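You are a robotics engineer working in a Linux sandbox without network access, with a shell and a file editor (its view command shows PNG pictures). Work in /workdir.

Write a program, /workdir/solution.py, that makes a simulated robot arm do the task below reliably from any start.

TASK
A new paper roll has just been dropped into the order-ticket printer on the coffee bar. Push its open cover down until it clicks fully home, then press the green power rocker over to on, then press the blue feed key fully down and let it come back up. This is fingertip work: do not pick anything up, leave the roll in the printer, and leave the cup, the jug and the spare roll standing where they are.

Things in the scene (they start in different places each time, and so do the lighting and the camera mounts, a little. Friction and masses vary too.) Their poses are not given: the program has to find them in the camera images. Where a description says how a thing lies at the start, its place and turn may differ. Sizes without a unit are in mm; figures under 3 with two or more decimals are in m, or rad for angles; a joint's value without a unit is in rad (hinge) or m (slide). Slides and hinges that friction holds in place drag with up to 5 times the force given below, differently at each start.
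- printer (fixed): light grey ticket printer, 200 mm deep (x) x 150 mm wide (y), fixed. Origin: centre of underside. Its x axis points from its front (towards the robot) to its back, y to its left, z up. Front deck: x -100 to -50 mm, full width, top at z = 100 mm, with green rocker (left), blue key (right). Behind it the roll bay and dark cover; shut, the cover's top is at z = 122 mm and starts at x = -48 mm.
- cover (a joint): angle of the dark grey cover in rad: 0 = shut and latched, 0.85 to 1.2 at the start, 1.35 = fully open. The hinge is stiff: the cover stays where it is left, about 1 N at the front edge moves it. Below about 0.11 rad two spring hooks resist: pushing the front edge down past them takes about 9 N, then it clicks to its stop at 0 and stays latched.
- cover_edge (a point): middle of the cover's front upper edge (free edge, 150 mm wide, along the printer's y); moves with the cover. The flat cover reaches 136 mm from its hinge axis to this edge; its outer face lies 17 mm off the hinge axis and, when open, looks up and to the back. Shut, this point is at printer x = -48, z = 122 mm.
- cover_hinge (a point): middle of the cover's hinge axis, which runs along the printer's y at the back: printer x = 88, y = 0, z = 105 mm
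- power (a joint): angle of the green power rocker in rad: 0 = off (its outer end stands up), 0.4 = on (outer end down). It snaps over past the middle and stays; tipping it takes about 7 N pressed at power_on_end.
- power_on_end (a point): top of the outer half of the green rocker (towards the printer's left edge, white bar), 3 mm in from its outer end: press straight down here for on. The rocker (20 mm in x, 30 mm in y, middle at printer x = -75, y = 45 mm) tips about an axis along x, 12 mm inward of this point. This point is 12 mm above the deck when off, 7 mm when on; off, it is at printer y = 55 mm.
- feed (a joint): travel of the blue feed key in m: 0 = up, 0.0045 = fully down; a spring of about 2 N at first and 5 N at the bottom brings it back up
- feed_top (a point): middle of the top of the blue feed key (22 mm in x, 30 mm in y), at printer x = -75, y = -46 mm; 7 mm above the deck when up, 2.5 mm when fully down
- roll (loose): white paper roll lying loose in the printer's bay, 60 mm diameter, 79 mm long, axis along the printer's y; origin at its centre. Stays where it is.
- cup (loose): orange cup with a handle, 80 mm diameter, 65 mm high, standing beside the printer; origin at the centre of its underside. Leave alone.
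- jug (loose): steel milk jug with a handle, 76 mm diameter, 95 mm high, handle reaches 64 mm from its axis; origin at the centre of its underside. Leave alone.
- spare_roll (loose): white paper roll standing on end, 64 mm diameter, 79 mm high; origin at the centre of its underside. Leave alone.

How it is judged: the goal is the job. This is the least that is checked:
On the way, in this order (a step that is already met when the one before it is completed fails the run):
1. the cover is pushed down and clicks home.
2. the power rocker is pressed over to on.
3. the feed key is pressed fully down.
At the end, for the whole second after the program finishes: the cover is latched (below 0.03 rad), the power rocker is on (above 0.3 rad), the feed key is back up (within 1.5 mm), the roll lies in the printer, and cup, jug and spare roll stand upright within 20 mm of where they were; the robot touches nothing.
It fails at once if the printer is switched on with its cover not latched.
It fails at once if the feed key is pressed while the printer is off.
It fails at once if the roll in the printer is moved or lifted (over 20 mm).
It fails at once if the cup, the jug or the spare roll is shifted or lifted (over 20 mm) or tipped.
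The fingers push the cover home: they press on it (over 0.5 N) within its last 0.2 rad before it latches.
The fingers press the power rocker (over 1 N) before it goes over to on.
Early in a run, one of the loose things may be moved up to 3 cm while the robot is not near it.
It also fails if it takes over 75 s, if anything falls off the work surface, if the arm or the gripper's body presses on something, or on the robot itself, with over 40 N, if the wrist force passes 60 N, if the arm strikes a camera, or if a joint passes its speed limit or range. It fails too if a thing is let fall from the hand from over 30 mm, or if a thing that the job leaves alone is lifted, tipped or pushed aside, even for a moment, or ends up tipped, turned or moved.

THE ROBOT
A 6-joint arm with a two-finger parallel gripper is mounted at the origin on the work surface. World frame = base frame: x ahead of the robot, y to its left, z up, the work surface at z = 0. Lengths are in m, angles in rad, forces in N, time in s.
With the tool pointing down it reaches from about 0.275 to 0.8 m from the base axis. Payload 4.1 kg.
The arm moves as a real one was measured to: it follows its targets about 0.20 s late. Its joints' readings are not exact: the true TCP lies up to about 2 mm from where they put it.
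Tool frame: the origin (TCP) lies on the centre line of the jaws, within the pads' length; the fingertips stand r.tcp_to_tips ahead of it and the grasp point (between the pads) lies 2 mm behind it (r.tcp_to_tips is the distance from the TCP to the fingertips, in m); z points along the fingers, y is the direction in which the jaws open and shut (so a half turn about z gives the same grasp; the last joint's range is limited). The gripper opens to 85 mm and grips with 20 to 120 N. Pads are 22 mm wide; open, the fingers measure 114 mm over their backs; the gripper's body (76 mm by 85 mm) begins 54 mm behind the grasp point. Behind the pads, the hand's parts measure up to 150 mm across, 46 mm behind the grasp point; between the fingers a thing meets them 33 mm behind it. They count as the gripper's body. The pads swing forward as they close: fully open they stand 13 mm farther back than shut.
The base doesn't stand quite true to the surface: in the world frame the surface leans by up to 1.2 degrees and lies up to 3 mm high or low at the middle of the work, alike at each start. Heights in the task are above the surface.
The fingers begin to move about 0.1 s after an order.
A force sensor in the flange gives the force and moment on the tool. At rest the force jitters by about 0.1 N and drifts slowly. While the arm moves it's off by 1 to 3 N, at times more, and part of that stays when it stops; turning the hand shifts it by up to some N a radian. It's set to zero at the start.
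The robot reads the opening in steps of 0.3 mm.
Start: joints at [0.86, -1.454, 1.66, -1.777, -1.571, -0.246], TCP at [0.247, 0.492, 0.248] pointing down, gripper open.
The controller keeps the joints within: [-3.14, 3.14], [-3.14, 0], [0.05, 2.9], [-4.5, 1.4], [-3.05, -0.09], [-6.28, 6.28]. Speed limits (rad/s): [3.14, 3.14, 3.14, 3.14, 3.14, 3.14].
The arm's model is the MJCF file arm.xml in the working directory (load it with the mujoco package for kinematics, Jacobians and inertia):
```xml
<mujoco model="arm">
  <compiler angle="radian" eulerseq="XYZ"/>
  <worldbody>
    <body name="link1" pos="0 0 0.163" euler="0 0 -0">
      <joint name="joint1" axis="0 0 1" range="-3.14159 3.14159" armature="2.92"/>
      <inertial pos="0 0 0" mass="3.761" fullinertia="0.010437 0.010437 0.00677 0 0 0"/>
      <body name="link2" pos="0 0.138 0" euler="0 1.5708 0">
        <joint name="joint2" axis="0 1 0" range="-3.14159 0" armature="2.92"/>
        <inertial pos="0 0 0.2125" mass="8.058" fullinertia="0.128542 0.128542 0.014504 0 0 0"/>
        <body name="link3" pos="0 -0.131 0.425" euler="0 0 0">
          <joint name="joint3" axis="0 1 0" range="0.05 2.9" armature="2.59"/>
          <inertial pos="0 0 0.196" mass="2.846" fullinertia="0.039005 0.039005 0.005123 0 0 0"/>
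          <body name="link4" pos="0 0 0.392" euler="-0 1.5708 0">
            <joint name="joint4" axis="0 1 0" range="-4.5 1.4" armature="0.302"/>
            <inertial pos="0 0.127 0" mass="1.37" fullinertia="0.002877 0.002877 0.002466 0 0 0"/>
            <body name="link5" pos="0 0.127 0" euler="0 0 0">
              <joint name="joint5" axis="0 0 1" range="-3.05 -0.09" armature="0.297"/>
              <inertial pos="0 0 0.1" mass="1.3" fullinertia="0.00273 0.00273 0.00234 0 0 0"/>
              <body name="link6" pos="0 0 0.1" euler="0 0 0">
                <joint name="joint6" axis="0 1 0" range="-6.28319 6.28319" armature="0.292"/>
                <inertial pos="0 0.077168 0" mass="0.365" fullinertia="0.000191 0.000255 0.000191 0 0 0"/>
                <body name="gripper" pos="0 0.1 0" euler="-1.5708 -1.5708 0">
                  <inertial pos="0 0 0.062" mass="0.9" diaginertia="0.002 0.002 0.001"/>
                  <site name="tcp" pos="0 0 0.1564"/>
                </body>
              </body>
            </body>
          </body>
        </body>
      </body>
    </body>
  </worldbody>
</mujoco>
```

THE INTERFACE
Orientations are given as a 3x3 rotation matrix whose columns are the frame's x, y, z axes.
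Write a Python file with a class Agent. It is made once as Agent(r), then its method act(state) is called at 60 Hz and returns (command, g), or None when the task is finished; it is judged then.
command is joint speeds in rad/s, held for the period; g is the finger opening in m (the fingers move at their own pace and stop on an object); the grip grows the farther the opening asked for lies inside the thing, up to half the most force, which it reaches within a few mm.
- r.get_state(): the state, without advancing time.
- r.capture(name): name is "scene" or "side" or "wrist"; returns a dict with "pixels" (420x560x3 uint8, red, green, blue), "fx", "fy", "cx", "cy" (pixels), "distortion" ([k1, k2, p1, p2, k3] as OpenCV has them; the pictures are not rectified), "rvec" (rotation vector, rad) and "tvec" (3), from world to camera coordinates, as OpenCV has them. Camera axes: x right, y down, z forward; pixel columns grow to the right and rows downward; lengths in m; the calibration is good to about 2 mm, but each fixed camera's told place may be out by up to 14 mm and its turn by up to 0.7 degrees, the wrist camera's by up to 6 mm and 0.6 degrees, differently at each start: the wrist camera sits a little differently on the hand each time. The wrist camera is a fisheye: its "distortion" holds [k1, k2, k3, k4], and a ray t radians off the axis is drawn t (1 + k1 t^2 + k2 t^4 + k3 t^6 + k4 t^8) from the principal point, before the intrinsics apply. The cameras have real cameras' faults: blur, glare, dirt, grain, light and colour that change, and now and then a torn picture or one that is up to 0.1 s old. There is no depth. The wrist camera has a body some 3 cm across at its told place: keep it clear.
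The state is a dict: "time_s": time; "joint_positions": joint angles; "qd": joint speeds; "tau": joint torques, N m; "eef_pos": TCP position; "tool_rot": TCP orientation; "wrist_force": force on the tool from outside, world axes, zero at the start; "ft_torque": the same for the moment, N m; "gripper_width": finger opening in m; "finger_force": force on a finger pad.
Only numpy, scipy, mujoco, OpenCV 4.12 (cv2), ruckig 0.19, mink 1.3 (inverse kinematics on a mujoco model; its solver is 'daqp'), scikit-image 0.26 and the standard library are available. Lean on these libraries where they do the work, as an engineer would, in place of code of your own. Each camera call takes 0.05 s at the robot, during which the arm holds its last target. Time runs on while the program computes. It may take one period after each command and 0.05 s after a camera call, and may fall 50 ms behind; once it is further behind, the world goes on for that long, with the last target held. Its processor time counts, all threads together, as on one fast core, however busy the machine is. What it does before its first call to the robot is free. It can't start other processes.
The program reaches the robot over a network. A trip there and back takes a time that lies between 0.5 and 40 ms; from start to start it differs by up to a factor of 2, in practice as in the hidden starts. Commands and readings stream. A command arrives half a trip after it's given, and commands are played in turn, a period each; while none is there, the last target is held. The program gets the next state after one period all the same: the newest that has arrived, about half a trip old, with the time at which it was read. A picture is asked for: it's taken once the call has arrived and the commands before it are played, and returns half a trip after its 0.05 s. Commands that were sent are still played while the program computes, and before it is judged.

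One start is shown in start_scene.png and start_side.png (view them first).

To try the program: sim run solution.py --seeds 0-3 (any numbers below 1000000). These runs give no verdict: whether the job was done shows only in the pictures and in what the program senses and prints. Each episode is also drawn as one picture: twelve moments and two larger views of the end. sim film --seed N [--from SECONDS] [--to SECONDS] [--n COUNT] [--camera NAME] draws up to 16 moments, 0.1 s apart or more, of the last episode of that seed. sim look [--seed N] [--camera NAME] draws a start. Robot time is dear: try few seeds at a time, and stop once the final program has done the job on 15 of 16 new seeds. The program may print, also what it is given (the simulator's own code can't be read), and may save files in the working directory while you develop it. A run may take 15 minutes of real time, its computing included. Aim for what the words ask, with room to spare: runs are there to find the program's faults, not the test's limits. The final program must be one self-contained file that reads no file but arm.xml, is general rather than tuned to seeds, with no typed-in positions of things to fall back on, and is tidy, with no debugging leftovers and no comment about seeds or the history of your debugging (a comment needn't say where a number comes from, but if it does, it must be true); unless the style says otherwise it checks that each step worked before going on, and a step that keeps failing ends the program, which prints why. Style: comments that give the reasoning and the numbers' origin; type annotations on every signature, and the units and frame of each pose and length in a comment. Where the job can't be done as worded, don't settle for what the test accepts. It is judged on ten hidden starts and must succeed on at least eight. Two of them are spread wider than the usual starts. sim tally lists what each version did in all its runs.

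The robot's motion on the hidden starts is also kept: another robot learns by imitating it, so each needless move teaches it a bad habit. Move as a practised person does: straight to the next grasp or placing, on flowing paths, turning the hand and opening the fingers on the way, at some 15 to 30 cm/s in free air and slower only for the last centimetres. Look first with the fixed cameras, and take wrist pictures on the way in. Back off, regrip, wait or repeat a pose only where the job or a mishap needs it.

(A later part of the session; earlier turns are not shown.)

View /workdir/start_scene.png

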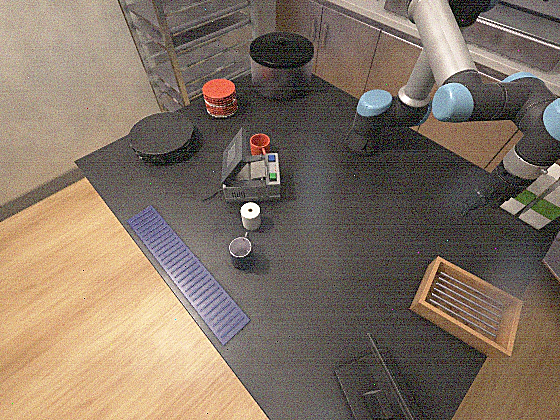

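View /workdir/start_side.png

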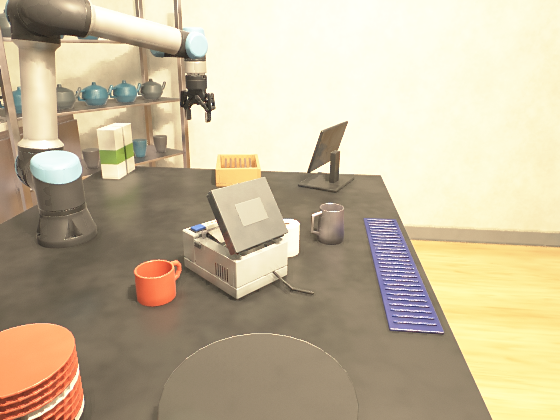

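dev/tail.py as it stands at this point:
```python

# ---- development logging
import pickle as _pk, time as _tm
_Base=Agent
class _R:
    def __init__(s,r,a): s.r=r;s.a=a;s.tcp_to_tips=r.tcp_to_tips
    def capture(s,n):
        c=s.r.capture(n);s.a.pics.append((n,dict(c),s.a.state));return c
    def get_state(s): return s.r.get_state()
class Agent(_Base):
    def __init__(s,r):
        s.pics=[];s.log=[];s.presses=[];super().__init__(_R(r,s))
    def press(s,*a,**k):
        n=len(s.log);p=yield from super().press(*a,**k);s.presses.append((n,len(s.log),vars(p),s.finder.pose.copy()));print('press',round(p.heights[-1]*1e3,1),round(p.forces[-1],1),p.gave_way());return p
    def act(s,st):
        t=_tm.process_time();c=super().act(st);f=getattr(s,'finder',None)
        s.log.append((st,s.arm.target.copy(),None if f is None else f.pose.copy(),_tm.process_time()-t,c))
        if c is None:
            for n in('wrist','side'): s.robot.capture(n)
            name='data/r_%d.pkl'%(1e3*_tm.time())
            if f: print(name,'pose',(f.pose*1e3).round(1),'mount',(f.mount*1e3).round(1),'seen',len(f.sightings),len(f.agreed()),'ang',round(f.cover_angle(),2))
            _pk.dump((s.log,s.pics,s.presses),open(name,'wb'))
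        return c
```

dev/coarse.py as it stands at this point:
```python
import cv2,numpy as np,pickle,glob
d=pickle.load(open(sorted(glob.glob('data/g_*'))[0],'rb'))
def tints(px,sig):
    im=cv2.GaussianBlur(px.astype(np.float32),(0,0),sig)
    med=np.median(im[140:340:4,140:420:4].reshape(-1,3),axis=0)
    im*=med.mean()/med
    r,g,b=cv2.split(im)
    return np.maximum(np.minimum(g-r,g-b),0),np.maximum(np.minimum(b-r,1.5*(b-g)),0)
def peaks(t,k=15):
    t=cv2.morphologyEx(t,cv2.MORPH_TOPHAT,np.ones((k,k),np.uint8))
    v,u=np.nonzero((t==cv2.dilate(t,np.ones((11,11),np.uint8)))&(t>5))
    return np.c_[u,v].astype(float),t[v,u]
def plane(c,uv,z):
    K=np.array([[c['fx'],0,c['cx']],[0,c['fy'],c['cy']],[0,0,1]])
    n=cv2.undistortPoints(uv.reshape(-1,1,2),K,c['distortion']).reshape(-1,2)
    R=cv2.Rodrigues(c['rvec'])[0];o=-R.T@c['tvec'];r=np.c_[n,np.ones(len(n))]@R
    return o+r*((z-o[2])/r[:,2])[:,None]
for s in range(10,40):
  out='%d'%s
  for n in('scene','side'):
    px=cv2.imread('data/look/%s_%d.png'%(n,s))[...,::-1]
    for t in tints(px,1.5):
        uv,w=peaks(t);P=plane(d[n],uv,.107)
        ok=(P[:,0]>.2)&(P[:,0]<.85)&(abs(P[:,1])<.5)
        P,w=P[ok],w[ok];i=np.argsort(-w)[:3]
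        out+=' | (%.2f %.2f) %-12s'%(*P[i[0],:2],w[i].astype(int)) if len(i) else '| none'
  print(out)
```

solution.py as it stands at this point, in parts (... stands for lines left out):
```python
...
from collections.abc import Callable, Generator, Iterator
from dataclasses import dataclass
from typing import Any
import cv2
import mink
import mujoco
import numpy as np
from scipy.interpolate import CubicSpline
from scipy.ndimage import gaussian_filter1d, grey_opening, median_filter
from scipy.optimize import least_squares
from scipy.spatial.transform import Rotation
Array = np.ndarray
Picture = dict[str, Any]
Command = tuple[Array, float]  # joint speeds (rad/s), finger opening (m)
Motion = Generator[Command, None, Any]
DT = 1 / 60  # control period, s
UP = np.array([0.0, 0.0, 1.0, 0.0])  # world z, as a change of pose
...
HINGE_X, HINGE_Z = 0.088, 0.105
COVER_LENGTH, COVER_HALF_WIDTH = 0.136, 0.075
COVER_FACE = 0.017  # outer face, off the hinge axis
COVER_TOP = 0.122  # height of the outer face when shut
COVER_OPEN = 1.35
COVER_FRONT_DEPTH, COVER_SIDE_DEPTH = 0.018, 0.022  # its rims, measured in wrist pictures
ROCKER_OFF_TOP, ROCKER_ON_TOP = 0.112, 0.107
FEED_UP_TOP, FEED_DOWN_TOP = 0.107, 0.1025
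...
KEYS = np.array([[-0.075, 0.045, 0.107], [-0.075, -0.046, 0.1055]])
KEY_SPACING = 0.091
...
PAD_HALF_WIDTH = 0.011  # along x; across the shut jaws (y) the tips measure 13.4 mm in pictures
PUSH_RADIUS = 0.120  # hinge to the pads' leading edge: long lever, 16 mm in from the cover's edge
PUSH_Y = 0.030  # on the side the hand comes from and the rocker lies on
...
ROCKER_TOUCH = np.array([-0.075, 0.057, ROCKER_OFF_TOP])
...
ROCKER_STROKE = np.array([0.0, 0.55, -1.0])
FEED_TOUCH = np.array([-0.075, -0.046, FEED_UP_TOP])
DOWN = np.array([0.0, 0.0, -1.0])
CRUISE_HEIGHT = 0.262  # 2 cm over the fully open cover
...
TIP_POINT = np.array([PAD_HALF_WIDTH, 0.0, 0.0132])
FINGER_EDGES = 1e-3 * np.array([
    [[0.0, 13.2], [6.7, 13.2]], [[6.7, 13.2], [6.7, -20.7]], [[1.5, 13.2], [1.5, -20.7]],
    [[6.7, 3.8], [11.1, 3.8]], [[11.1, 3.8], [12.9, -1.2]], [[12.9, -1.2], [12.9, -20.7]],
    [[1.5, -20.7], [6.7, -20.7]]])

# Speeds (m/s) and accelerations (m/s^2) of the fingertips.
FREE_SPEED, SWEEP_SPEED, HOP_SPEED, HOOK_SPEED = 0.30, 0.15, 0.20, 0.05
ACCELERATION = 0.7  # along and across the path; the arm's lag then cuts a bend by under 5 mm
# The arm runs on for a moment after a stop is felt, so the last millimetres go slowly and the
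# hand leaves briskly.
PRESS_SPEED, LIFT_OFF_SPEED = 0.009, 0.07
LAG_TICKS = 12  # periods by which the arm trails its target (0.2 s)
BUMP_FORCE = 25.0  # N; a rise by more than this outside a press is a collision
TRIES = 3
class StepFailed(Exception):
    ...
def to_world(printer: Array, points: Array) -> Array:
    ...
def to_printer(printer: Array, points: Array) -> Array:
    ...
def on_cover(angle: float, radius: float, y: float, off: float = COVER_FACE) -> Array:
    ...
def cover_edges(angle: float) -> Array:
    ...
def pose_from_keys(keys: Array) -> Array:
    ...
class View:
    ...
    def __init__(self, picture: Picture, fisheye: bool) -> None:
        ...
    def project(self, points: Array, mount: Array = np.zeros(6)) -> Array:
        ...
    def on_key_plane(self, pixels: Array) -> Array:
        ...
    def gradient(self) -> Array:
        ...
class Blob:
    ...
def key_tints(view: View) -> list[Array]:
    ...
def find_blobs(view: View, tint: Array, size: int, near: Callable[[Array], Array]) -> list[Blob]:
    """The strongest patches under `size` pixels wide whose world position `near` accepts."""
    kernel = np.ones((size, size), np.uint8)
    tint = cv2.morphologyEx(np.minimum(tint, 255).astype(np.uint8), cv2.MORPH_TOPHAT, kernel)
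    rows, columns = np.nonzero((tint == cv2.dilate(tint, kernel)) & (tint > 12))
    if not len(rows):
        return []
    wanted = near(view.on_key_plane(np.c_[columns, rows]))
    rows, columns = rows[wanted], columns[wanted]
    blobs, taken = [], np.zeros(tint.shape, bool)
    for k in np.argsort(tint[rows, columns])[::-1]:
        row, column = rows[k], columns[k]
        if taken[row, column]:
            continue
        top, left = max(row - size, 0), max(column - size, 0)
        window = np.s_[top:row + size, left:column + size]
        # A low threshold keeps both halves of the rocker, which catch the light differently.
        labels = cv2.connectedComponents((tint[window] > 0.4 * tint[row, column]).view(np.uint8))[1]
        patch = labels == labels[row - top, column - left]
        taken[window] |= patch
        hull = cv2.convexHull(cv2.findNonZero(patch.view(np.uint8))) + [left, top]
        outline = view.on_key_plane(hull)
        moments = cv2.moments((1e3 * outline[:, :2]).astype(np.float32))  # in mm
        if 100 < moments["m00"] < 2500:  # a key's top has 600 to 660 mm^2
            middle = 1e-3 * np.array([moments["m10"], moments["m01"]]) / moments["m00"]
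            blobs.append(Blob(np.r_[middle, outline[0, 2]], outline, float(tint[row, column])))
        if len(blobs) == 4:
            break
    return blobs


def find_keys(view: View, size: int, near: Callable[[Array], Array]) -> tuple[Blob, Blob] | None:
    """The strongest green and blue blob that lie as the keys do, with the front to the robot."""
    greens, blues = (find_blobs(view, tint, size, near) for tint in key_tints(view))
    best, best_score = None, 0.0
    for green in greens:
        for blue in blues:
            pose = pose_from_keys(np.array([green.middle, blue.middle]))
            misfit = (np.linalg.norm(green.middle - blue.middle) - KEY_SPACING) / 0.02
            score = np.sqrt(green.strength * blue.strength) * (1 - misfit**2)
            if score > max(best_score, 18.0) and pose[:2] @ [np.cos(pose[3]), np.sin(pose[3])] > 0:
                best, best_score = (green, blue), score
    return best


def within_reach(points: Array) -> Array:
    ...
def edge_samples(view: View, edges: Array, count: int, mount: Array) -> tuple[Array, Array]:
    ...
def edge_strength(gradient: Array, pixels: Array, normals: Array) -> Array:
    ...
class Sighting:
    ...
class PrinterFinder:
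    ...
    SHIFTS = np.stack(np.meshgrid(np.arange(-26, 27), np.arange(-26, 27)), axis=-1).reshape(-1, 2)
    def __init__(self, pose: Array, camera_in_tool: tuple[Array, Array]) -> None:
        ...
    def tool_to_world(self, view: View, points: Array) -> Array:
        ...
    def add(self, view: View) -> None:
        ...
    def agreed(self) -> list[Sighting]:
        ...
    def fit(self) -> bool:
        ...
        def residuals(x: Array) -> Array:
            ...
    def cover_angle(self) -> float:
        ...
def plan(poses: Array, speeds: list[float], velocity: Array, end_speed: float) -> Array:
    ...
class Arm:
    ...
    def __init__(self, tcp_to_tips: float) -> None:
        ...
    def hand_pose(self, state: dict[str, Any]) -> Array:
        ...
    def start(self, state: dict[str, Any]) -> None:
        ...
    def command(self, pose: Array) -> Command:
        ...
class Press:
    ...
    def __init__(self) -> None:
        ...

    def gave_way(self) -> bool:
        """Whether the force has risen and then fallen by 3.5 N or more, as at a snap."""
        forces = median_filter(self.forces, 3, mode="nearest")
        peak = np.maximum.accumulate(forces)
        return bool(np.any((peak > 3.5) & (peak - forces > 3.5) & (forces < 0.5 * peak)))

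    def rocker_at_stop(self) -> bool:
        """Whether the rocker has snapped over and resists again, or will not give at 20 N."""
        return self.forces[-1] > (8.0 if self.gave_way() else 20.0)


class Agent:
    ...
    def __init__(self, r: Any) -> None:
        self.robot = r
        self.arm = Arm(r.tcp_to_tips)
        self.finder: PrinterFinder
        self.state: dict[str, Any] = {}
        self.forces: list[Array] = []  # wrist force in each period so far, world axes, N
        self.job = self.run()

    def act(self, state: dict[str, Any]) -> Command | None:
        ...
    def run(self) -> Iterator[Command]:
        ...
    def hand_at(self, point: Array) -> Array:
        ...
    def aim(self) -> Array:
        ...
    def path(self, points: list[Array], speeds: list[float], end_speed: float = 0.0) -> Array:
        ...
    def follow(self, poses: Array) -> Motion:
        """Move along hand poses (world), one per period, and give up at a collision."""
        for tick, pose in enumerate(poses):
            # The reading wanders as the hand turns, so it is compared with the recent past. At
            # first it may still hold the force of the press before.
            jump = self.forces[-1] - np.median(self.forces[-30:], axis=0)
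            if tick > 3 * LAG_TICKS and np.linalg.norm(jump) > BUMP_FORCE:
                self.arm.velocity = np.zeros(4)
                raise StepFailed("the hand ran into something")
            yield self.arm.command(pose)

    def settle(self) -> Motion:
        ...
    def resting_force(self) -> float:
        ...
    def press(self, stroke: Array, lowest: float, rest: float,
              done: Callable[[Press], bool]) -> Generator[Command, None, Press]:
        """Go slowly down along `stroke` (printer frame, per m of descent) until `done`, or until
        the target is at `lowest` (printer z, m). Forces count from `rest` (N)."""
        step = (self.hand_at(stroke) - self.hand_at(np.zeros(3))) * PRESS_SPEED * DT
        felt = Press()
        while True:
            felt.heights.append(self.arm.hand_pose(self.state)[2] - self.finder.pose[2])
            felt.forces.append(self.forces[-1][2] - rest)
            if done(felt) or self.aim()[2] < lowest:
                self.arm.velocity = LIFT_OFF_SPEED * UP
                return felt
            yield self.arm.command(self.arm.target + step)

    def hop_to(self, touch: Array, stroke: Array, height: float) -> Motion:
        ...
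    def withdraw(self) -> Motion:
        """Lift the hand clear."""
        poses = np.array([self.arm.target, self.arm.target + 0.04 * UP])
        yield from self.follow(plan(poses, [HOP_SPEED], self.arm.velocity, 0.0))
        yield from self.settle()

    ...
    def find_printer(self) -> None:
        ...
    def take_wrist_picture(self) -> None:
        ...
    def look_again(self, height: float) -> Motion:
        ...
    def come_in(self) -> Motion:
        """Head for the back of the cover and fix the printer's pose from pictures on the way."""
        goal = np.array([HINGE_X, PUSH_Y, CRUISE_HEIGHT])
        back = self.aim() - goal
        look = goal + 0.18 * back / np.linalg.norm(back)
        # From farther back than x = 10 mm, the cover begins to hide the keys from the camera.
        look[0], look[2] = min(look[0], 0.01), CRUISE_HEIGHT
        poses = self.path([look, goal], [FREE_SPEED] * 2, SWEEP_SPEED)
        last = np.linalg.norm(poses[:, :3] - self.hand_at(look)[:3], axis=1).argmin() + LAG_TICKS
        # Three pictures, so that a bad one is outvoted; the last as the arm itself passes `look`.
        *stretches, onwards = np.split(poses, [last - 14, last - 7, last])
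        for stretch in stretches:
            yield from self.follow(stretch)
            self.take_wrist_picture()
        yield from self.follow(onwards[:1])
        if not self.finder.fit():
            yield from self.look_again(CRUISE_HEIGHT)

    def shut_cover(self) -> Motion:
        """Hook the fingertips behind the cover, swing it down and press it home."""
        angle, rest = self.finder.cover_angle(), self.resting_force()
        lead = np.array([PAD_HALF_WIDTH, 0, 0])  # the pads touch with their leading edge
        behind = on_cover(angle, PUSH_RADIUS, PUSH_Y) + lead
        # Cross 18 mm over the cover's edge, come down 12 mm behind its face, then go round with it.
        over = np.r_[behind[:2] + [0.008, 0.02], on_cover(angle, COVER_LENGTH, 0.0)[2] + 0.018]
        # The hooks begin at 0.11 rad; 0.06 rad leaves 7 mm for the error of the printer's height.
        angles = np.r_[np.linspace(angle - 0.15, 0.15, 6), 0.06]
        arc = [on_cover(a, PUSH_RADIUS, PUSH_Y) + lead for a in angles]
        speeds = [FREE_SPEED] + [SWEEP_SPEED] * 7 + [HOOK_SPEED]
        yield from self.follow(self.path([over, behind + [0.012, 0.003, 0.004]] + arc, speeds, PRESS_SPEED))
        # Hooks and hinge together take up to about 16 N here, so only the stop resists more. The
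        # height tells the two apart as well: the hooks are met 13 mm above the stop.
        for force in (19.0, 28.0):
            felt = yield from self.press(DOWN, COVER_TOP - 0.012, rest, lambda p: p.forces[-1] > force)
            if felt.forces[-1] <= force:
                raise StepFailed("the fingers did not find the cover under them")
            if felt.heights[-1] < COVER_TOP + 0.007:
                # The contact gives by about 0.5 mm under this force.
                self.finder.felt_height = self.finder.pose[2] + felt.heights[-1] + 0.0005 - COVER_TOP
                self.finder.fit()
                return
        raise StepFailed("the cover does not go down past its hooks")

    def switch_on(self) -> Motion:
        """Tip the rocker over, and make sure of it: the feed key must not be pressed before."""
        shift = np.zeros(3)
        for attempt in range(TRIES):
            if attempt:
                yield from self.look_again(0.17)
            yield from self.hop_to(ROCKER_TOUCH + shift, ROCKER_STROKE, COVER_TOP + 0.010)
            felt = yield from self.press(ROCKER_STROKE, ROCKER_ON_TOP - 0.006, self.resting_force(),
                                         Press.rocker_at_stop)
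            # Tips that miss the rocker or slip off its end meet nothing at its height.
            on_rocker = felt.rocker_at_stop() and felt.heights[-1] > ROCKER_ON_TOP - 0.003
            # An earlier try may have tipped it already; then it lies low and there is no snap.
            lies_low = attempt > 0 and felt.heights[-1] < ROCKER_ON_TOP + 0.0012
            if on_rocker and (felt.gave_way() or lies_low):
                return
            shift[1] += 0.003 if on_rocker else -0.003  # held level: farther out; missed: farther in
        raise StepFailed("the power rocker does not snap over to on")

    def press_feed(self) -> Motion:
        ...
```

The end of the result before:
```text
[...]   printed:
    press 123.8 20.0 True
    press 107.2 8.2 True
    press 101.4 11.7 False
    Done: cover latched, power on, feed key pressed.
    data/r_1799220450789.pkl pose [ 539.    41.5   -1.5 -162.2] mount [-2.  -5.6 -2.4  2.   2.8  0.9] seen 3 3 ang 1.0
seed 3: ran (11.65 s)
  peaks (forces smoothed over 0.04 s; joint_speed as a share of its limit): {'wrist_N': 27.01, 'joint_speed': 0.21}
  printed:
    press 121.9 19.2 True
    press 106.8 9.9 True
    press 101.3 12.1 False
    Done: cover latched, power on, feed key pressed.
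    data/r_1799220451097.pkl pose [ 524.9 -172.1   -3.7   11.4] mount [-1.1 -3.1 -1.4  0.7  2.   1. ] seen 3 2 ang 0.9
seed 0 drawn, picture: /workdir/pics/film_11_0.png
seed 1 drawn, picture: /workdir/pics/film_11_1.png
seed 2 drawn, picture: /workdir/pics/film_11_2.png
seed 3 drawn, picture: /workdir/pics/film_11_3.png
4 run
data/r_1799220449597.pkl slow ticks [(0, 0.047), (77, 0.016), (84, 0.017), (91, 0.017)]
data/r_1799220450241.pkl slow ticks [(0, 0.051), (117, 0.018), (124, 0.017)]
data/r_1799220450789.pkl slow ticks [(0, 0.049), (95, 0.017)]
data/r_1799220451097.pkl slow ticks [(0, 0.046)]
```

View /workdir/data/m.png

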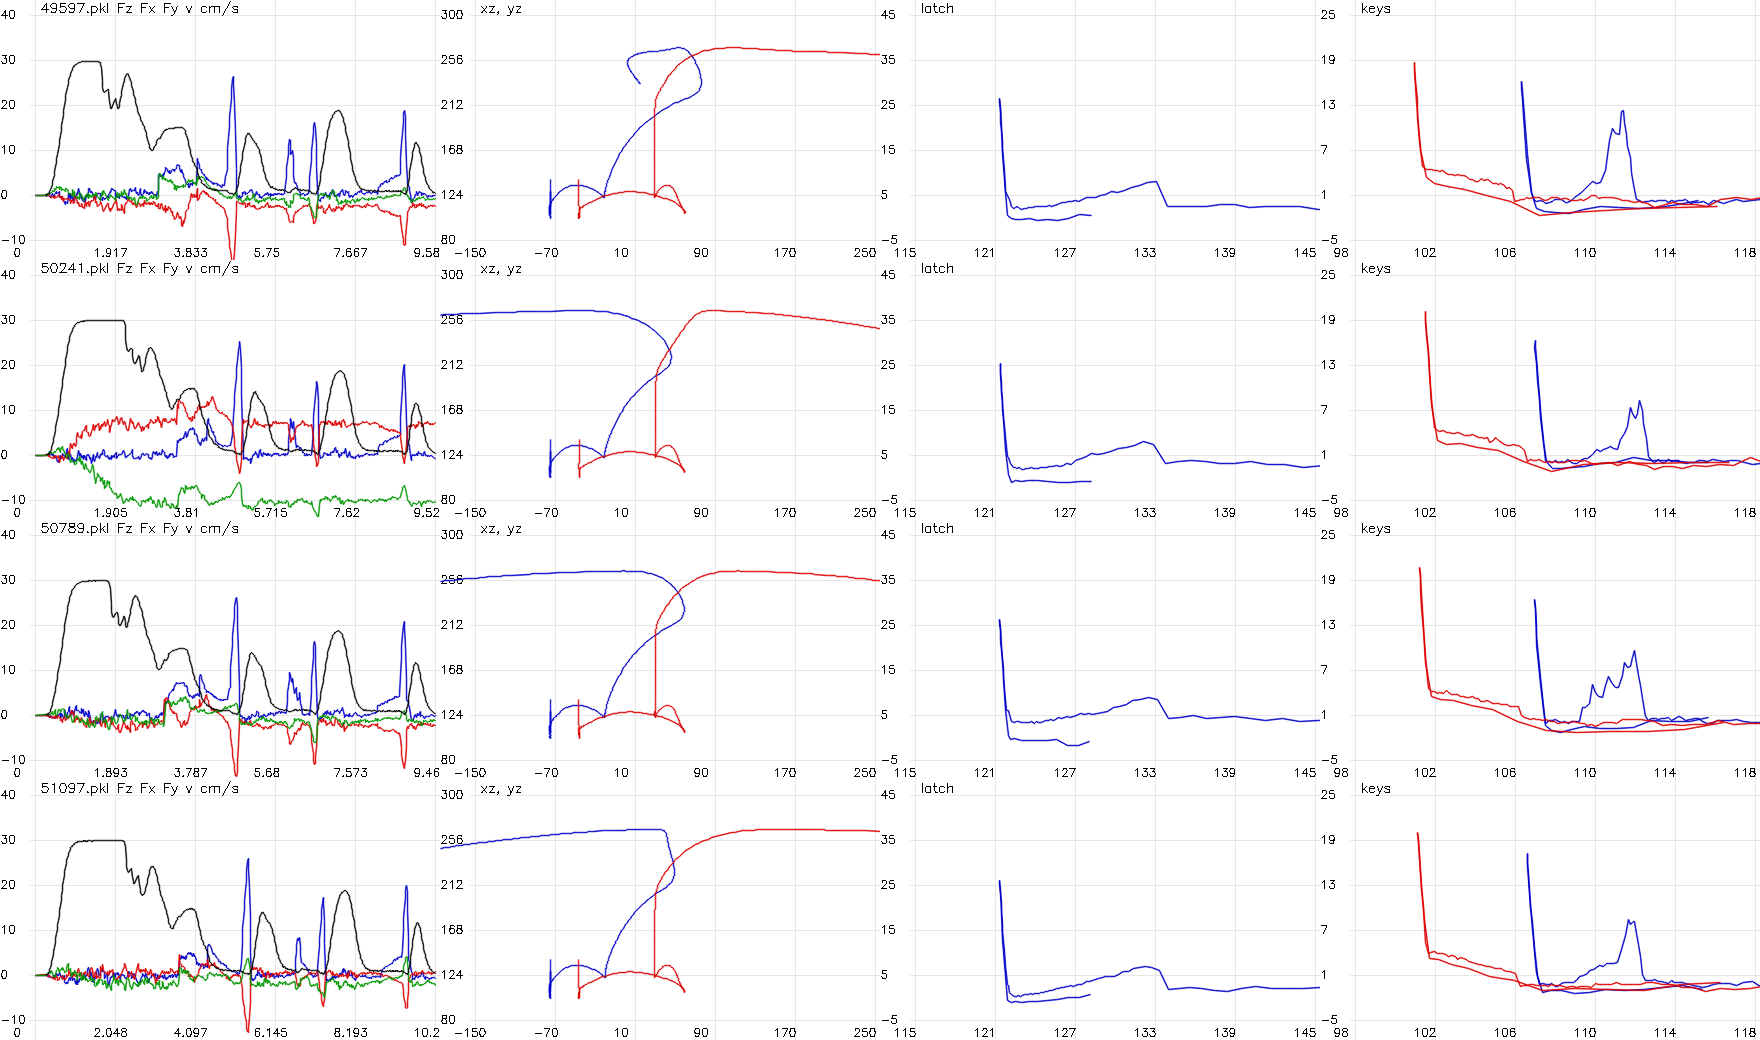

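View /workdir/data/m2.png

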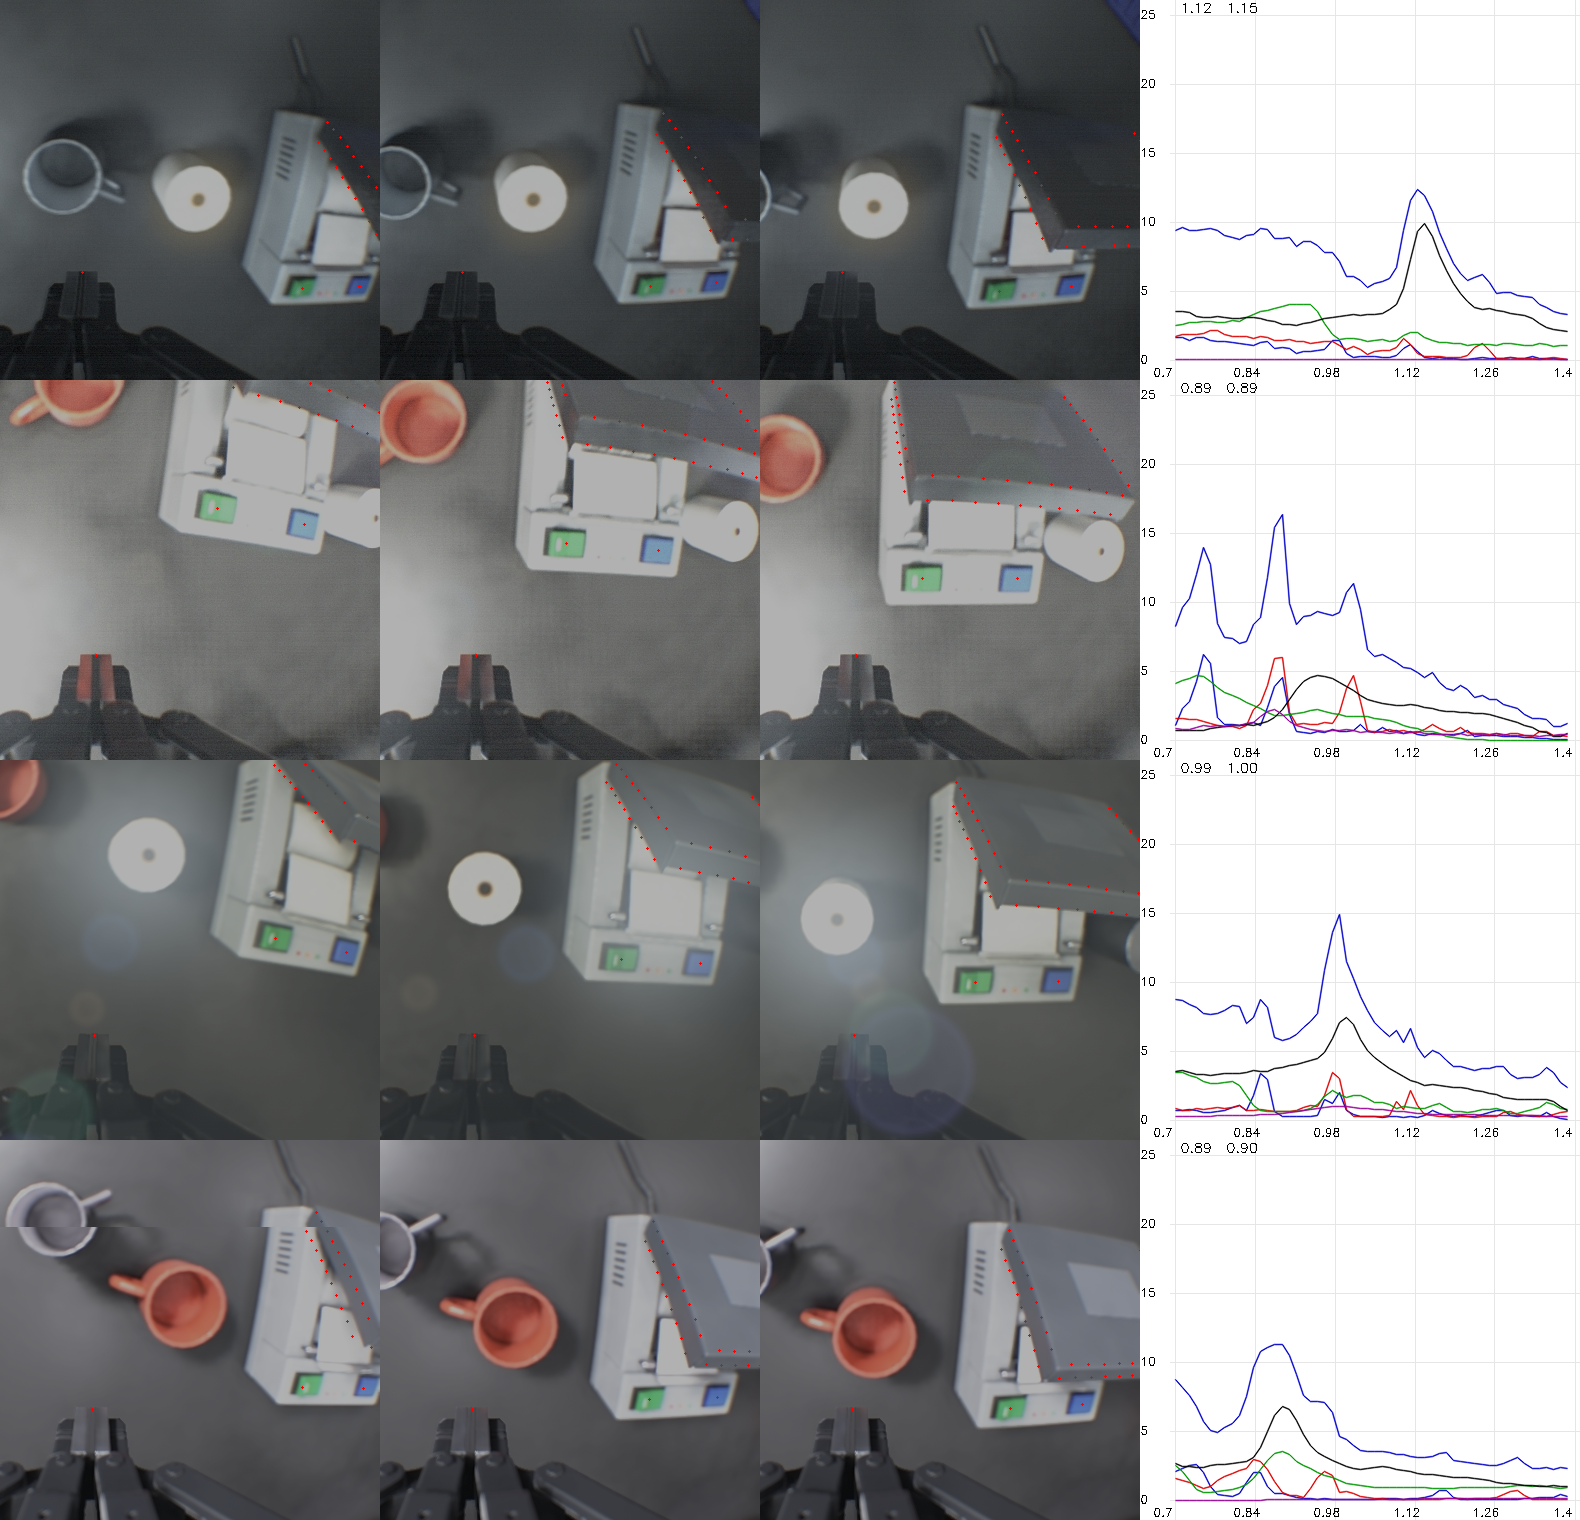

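```bash
cd /workdir; python - <<'E'
s=open('solution.py').read()
def rep(a,b):
    global s
    assert s.count(a)==1,a
    s=s.replace(a,b)
rep('''    def rocker_at_stop(''','''    def travel(self) -> float:
        """How far the tips have sunk since they first met 3 N, in m."""
        touching = median_filter(self.forces, 3, mode="nearest") > 3.0
        return self.heights[touching.argmax()] - self.heights[-1] if touching.any() else 0.0

    def rocker_at_stop(''')
rep('''            # An earlier try may have tipped it already; then it lies low and there is no snap.
            lies_low = attempt > 0 and felt.heights[-1] < ROCKER_ON_TOP + 0.0012
            if on_rocker and (felt.gave_way() or lies_low):
''','''            # Its end sinks 5 mm in all. Tips too near the axis stop after 3 mm, holding it level.
            snapped = felt.gave_way() and felt.travel() > 0.004
            # An earlier try may have tipped it already; then it lies low and does not move.
            was_on = attempt > 0 and felt.travel() < 0.0015 and felt.heights[-1] < ROCKER_ON_TOP + 0.0015
            if on_rocker and (snapped or was_on):
''')
rep('''        for tick, pose in enumerate(poses):
            # The reading wanders as the hand turns, so it is compared with the recent past. At
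            # first it may still hold the force of the press before.
            jump = self.forces[-1] - np.median(self.forces[-30:], axis=0)
            if tick > 3 * LAG_TICKS and np.linalg.norm(jump) > BUMP_FORCE:
''','''        for pose in poses:
            # The reading wanders as the hand turns, so it is compared with the recent past.
            jump = self.forces[-1] - np.median(self.forces[-30:], axis=0)
            if len(self.forces) > self.clear_from and np.linalg.norm(jump) > BUMP_FORCE:
''')
rep('''                self.arm.velocity = LIFT_OFF_SPEED * UP
''','''                self.arm.velocity = LIFT_OFF_SPEED * UP
                self.clear_from = len(self.forces) + 3 * LAG_TICKS
''')
rep('''        self.job = self.run()
''','''        self.clear_from = 0  # the period by which the last press's force has died away
        self.job = self.run()
''')
rep('''            if len(self.forces) > self.clear_from and np.linalg.norm(jump) > BUMP_FORCE:
                self.arm.velocity = np.zeros(4)
''','''            if len(self.forces) > self.clear_from and np.linalg.norm(jump) > BUMP_FORCE:
                self.arm.velocity = LIFT_OFF_SPEED * UP
''')
rep('''        """Lift the hand clear."""
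        poses = np.array([self.arm.target, self.arm.target + 0.04 * UP])
        yield from self.follow(plan(poses, [HOP_SPEED], self.arm.velocity, 0.0))
        yield from self.settle()
''','''        """Lift the hand clear, which also lets the feed key come back up."""
        poses = np.array([self.arm.target, self.arm.target + 0.04 * UP])
        for pose in plan(poses, [HOP_SPEED], self.arm.velocity, 0.0):
            yield self.arm.command(pose)
''')
rep('goal + 0.18 * back','goal + 0.165 * back')
rep('self.path([look, goal], [FREE_SPEED] * 2, SWEEP_SPEED)','self.path([look, goal], [FREE_SPEED, LOOK_SPEED], SWEEP_SPEED)')
rep('speeds = [FREE_SPEED] + [SWEEP_SPEED] * 7','speeds = [LOOK_SPEED] + [SWEEP_SPEED] * 7')
rep('FREE_SPEED, SWEEP_SPEED, HOP_SPEED, HOOK_SPEED = 0.30, 0.15, 0.20, 0.05','FREE_SPEED, LOOK_SPEED, SWEEP_SPEED, HOP_SPEED, HOOK_SPEED = 0.30, 0.22, 0.15, 0.20, 0.05')
rep('& (tint > 12))','& (tint > 18))  # above the grain')
rep('score > max(best_score, 18.0) and','score > best_score and')
open('solution.py','w').write(s)
t=open('dev/tail.py').read()
t=t.replace("p.gave_way());","p.gave_way(),round(p.travel()*1e3,1));")
open('dev/tail.py','w').write(t)
E
for s in $(seq 40 99); do for c in scene side; do f=$(sim look --seed $s --camera $c | sed 's/picture: //'); mv $f data/look/${c}_$s.png; done; done
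cat > dev/off2.py <<'E'
import sys;sys.path.insert(0,'.')
import pickle,glob
from solution import *
d=pickle.load(open(sorted(glob.glob('data/g_*'))[0],'rb'))
for s in range(10,100):
    o='%d'%s
    for n in('scene','side'):
        p=find_keys(View({**d[n],'pixels':cv2.imread('data/look/%s_%d.png'%(n,s))[...,::-1]},False),17,within_reach)
        if p is None: o+=' | %-38s'%'NONE';continue
        q=pose_from_keys(np.array([b.middle for b in p]));o+=' | %.2f %5.2f yaw %5.2f d %3.0f s %3d %3d   '%(q[0],q[1],q[3],1e3*np.linalg.norm(p[0].middle-p[1].middle),p[0].strength,p[1].strength)
    print(o)
E
python dev/off2.py
```

```text
10 | 0.57 -0.12 yaw -0.09 d  85 s  73 122    | 0.51 -0.11 yaw -0.03 d 107 s  43  54   
11 | 0.54  0.01 yaw -0.52 d  90 s  59  71    | 0.50  0.02 yaw -0.43 d  98 s  67  88   
12 | 0.66  0.11 yaw -0.50 d  85 s  79 106    | 0.64  0.12 yaw -0.42 d 110 s  69 102   
13 | 0.59  0.10 yaw  0.10 d  89 s  85 120    | NONE                                  
14 | 0.58  0.03 yaw  0.57 d  88 s  76 131    | 0.52  0.05 yaw  0.56 d 105 s  40  70   
15 | 0.68  0.03 yaw -0.14 d  87 s  65 100    | 0.61 -0.01 yaw -0.17 d  95 s  46 104   
16 | 0.55 -0.06 yaw  0.09 d  85 s  47  76    | 0.51 -0.03 yaw  0.08 d 106 s  76 107   
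17 | 0.59 -0.09 yaw  0.15 d  86 s  79 119    | NONE                                  
18 | 0.64  0.09 yaw -0.16 d  83 s  45  66    | 0.57  0.07 yaw -0.20 d  97 s  58  75   
19 | 0.61  0.03 yaw -0.16 d  85 s  71 109    | 0.58 -0.03 yaw -0.22 d  90 s  68 110   
20 | 0.60 -0.02 yaw -0.15 d  90 s  52  59    | 0.59 -0.05 yaw -0.13 d  94 s  74 104   
21 | 0.58  0.00 yaw -0.03 d  86 s  43  57    | 0.53  0.03 yaw -0.07 d 102 s  70  93   
22 | 0.65 -0.11 yaw  0.39 d  87 s  80 117    | 0.63 -0.15 yaw  0.36 d  95 s  74  98   
23 | 0.59  0.06 yaw  0.07 d  88 s  77 117    | 0.56  0.09 yaw -0.01 d 106 s  72 101   
24 | 0.54  0.06 yaw  0.15 d  86 s  91 129    | 0.50  0.09 yaw  0.19 d 109 s  39  43   
25 | 0.62 -0.08 yaw  0.05 d  82 s  59  85    | 0.55 -0.11 yaw  0.09 d 102 s  58  86   
26 | 0.56 -0.01 yaw  0.06 d  84 s  70 116    | 0.49 -0.07 yaw  0.06 d  99 s  46  76   
27 | 0.60  0.07 yaw -0.30 d  81 s  82 120    | 0.53  0.05 yaw -0.28 d  95 s  51  72   
28 | 0.60  0.03 yaw -0.50 d  87 s  61 113    | 0.53  0.07 yaw -0.41 d 104 s  45  90   
29 | 0.61 -0.05 yaw -0.42 d  81 s  65  93    | 0.58 -0.07 yaw -0.39 d 101 s  46  80   
30 | 0.57  0.11 yaw  0.66 d  84 s  65 103    | 0.54  0.02 yaw  0.60 d  99 s  75 108   
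31 | 0.62 -0.14 yaw -0.34 d  84 s  67  98    | 0.57 -0.16 yaw -0.35 d 100 s  22  58   
32 | 0.65 -0.07 yaw  0.11 d  84 s  85 121    | 0.60 -0.09 yaw  0.00 d 102 s  50  50   
33 | 0.57 -0.02 yaw -0.48 d  81 s  76 124    | 0.53 -0.00 yaw -0.42 d  94 s  41  63   
34 | 0.62  0.08 yaw  0.19 d  86 s  76 113    | 0.56  0.08 yaw  0.17 d 107 s  72  96   
35 | 0.66 -0.09 yaw  0.47 d  87 s  63  98    | 0.61 -0.12 yaw  0.40 d  97 s  38  57   
36 | 0.64 -0.07 yaw -0.17 d  84 s  80 131    | 0.58 -0.13 yaw -0.21 d  94 s  66  97   
37 | 0.61  0.10 yaw  0.28 d  89 s  76 114    | 0.54  0.12 yaw  0.24 d  99 s  19  30   
38 | 0.67 -0.07 yaw  0.01 d  83 s  62  98    | 0.59 -0.13 yaw -0.07 d  98 s  76 102   
39 | 0.59 -0.07 yaw -0.35 d  88 s  67  98    | 0.58 -0.12 yaw -0.34 d  93 s  59  85   
40 | 0.62  0.06 yaw -0.43 d  84 s  89 126    | 0.55  0.02 yaw -0.42 d  98 s  28  35   
41 | 0.64  0.15 yaw  0.67 d  89 s  80 117    | 0.60  0.13 yaw  0.64 d  97 s  74  97   
42 | 0.59  0.01 yaw -0.03 d  84 s  64 129    | NONE                                  
43 | 0.52 -0.19 yaw  0.31 d  84 s  54  63    | 0.48 -0.23 yaw  0.26 d  99 s  46  66   
44 | NONE                                   | 0.49 -0.08 yaw  0.61 d 108 s  50  61   
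45 | 0.66 -0.01 yaw  0.15 d  86 s  75 114    | 0.60 -0.01 yaw  0.14 d 106 s  65  67   
46 | 0.53 -0.19 yaw -0.22 d  87 s  61 124    | 0.46 -0.18 yaw -0.20 d 101 s  59  88   
47 | 0.67  0.02 yaw -0.36 d  84 s  76 113    | 0.59  0.04 yaw -0.40 d  99 s  30  48   
48 | 0.61  0.10 yaw  0.59 d  85 s  57  71    | 0.59  0.04 yaw  0.51 d  95 s  36  42   
49 | 0.65  0.11 yaw  0.01 d  85 s  98 129    | 0.62  0.07 yaw  0.03 d  93 s  54  88   
50 | 0.55  0.01 yaw  0.34 d  88 s  34  73    | 0.54 -0.00 yaw  0.26 d  99 s  69  98   
51 | 0.64 -0.09 yaw -0.20 d  84 s  64 119    | 0.60 -0.10 yaw -0.17 d 102 s  42  51   
52 | 0.64 -0.04 yaw -0.28 d  85 s  52  79    | 0.59 -0.01 yaw -0.25 d 104 s  75 108   
53 | 0.64  0.09 yaw  0.44 d  87 s  74 127    | 0.59  0.11 yaw  0.37 d 106 s  77 115   
54 | 0.56  0.04 yaw -0.10 d  85 s  55  72    | 0.54 -0.00 yaw -0.12 d  98 s  63  70   
55 | 0.66  0.14 yaw -0.42 d  83 s  68  86    | 0.59  0.15 yaw -0.39 d  97 s  48  70   
56 | 0.70 -0.07 yaw  0.31 d  85 s  62  90    | 0.64 -0.10 yaw  0.19 d 100 s  72  89   
57 | 0.61  0.04 yaw -0.25 d  85 s  74 103    | 0.60  0.03 yaw -0.24 d  97 s  56  53   
58 | 0.55 -0.02 yaw -0.50 d  91 s  77 120    | 0.55  0.00 yaw -0.48 d  97 s  23  38   
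59 | 0.63  0.05 yaw -0.59 d  85 s  78 115    | 0.61  0.02 yaw -0.44 d 100 s  56  75   
60 | NONE                                   | 0.50 -0.20 yaw  0.37 d 104 s  82 117   
61 | 0.66 -0.02 yaw -0.25 d  84 s  64  95    | 0.56  0.02 yaw -0.25 d 105 s  60  98   
62 | 0.54  0.07 yaw  0.13 d  87 s  46  53    | 0.49  0.11 yaw  0.07 d 110 s  65  69   
63 | 0.61  0.02 yaw  0.28 d  88 s  65  66    | NONE                                  
64 | 0.56  0.01 yaw  0.02 d  85 s  75 100    | 0.50 -0.03 yaw -0.03 d  99 s  55  59   
65 | 0.57  0.06 yaw -0.43 d  89 s  79 117    | 0.50  0.07 yaw -0.37 d  97 s  73 104   
66 | 0.63 -0.00 yaw -0.39 d  85 s  78 119    | 0.61 -0.05 yaw -0.33 d  94 s  72  93   
67 | 0.60  0.00 yaw -0.36 d  85 s  83 115    | 0.57 -0.01 yaw -0.28 d 104 s  41  28   
68 | 0.60  0.01 yaw -0.26 d  86 s  33  92    | 0.36 -0.30 yaw  0.03 d  94 s  19  27   
69 | 0.56  0.02 yaw  0.04 d  84 s  84 125    | 0.53 -0.03 yaw  0.04 d 102 s  76 116   
70 | 0.54  0.13 yaw  0.32 d  86 s  54  84    | NONE                                  
71 | 0.60 -0.03 yaw  0.26 d  89 s  71  92    | NONE                                  
72 | 0.60 -0.21 yaw -0.49 d  86 s  83 128    | 0.58 -0.25 yaw -0.45 d  80 s  55 103   
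73 | 0.67  0.06 yaw  0.27 d  86 s  76 113    | 0.61 -0.01 yaw  0.24 d  95 s  73 101   
74 | 0.68 -0.06 yaw  0.36 d  84 s 100 131    | 0.63 -0.08 yaw  0.31 d  99 s  32  56   
75 | 0.62 -0.14 yaw  0.45 d  85 s  62  89    | 0.56 -0.18 yaw  0.41 d 102 s  64 114   
76 | 0.59  0.03 yaw  0.06 d  98 s  42  34    | 0.57 -0.00 yaw  0.06 d  94 s  33  39   
77 | 0.55  0.08 yaw -0.32 d  85 s  87 116    | 0.51  0.04 yaw -0.27 d  99 s  35  38   
78 | 0.60  0.09 yaw  0.57 d  87 s  83 107    | 0.58  0.07 yaw  0.50 d  98 s  31  35   
79 | 0.58 -0.11 yaw  0.06 d  85 s  77 133    | 0.51 -0.08 yaw  0.04 d 105 s  32  52   
80 | 0.55 -0.12 yaw  0.15 d  85 s  84  89    | 0.52 -0.19 yaw  0.26 d  94 s  71 109   
81 | 0.57 -0.11 yaw -0.10 d  81 s  55  73    | 0.50 -0.13 yaw -0.12 d  97 s  78 113   
82 | 0.54  0.04 yaw  0.40 d  89 s  54  66    | 0.50  0.00 yaw  0.41 d 103 s  55  73   
83 | 0.62 -0.17 yaw  0.01 d  85 s  62 102    | 0.55 -0.18 yaw -0.00 d  99 s  68  90   
84 | 0.62  0.11 yaw  0.12 d  82 s  85 125    | 0.57  0.04 yaw  0.06 d  99 s  32  44   
85 | 0.54 -0.05 yaw -0.10 d  86 s  69 113    | 0.49 -0.05 yaw -0.09 d 102 s  73 109   
86 | 0.61 -0.16 yaw -0.01 d  84 s  81 124    | NONE                                  
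87 | 0.57 -0.00 yaw -0.50 d  82 s  82 106    | NONE                                  
88 | 0.52  0.12 yaw  0.21 d  88 s  29  65    | 0.47  0.18 yaw  0.21 d 110 s  45  78   
89 | 0.57  0.09 yaw -0.61 d  86 s  84 126    | 0.50  0.14 yaw -0.54 d  89 s  24  31   
90 | 0.61 -0.02 yaw  0.09 d  84 s  71 105    | 0.56 -0.10 yaw  0.08 d  94 s  64  97   
91 | 0.59  0.09 yaw  0.11 d  84 s  82 132    | NONE                                  
92 | 0.62 -0.18 yaw  0.12 d  85 s  85 130    | 0.55 -0.20 yaw  0.05 d  92 s  75 109   
93 | 0.64 -0.06 yaw  0.06 d  87 s  68 101    | 0.57 -0.09 yaw  0.03 d 100 s  38  51   
94 | 0.61  0.11 yaw -0.20 d  84 s  64 105    | 0.57  0.06 yaw -0.15 d  98 s  37  44   
95 | NONE                                   | 0.54  0.10 yaw -0.04 d 108 s  71  99   
96 | 0.60  0.08 yaw  0.32 d  87 s  86 111    | NONE                                  
97 | NONE                                   | 0.54  0.02 yaw  0.76 d 100 s  20  33   
98 | 0.54  0.11 yaw -0.04 d  86 s  68 101    | 0.49  0.08 yaw -0.05 d 100 s  73 101   
99 | 0.66  0.07 yaw  0.52 d  85 s  72 104    | 0.62 -0.01 yaw  0.49 d  94 s  53  55
```

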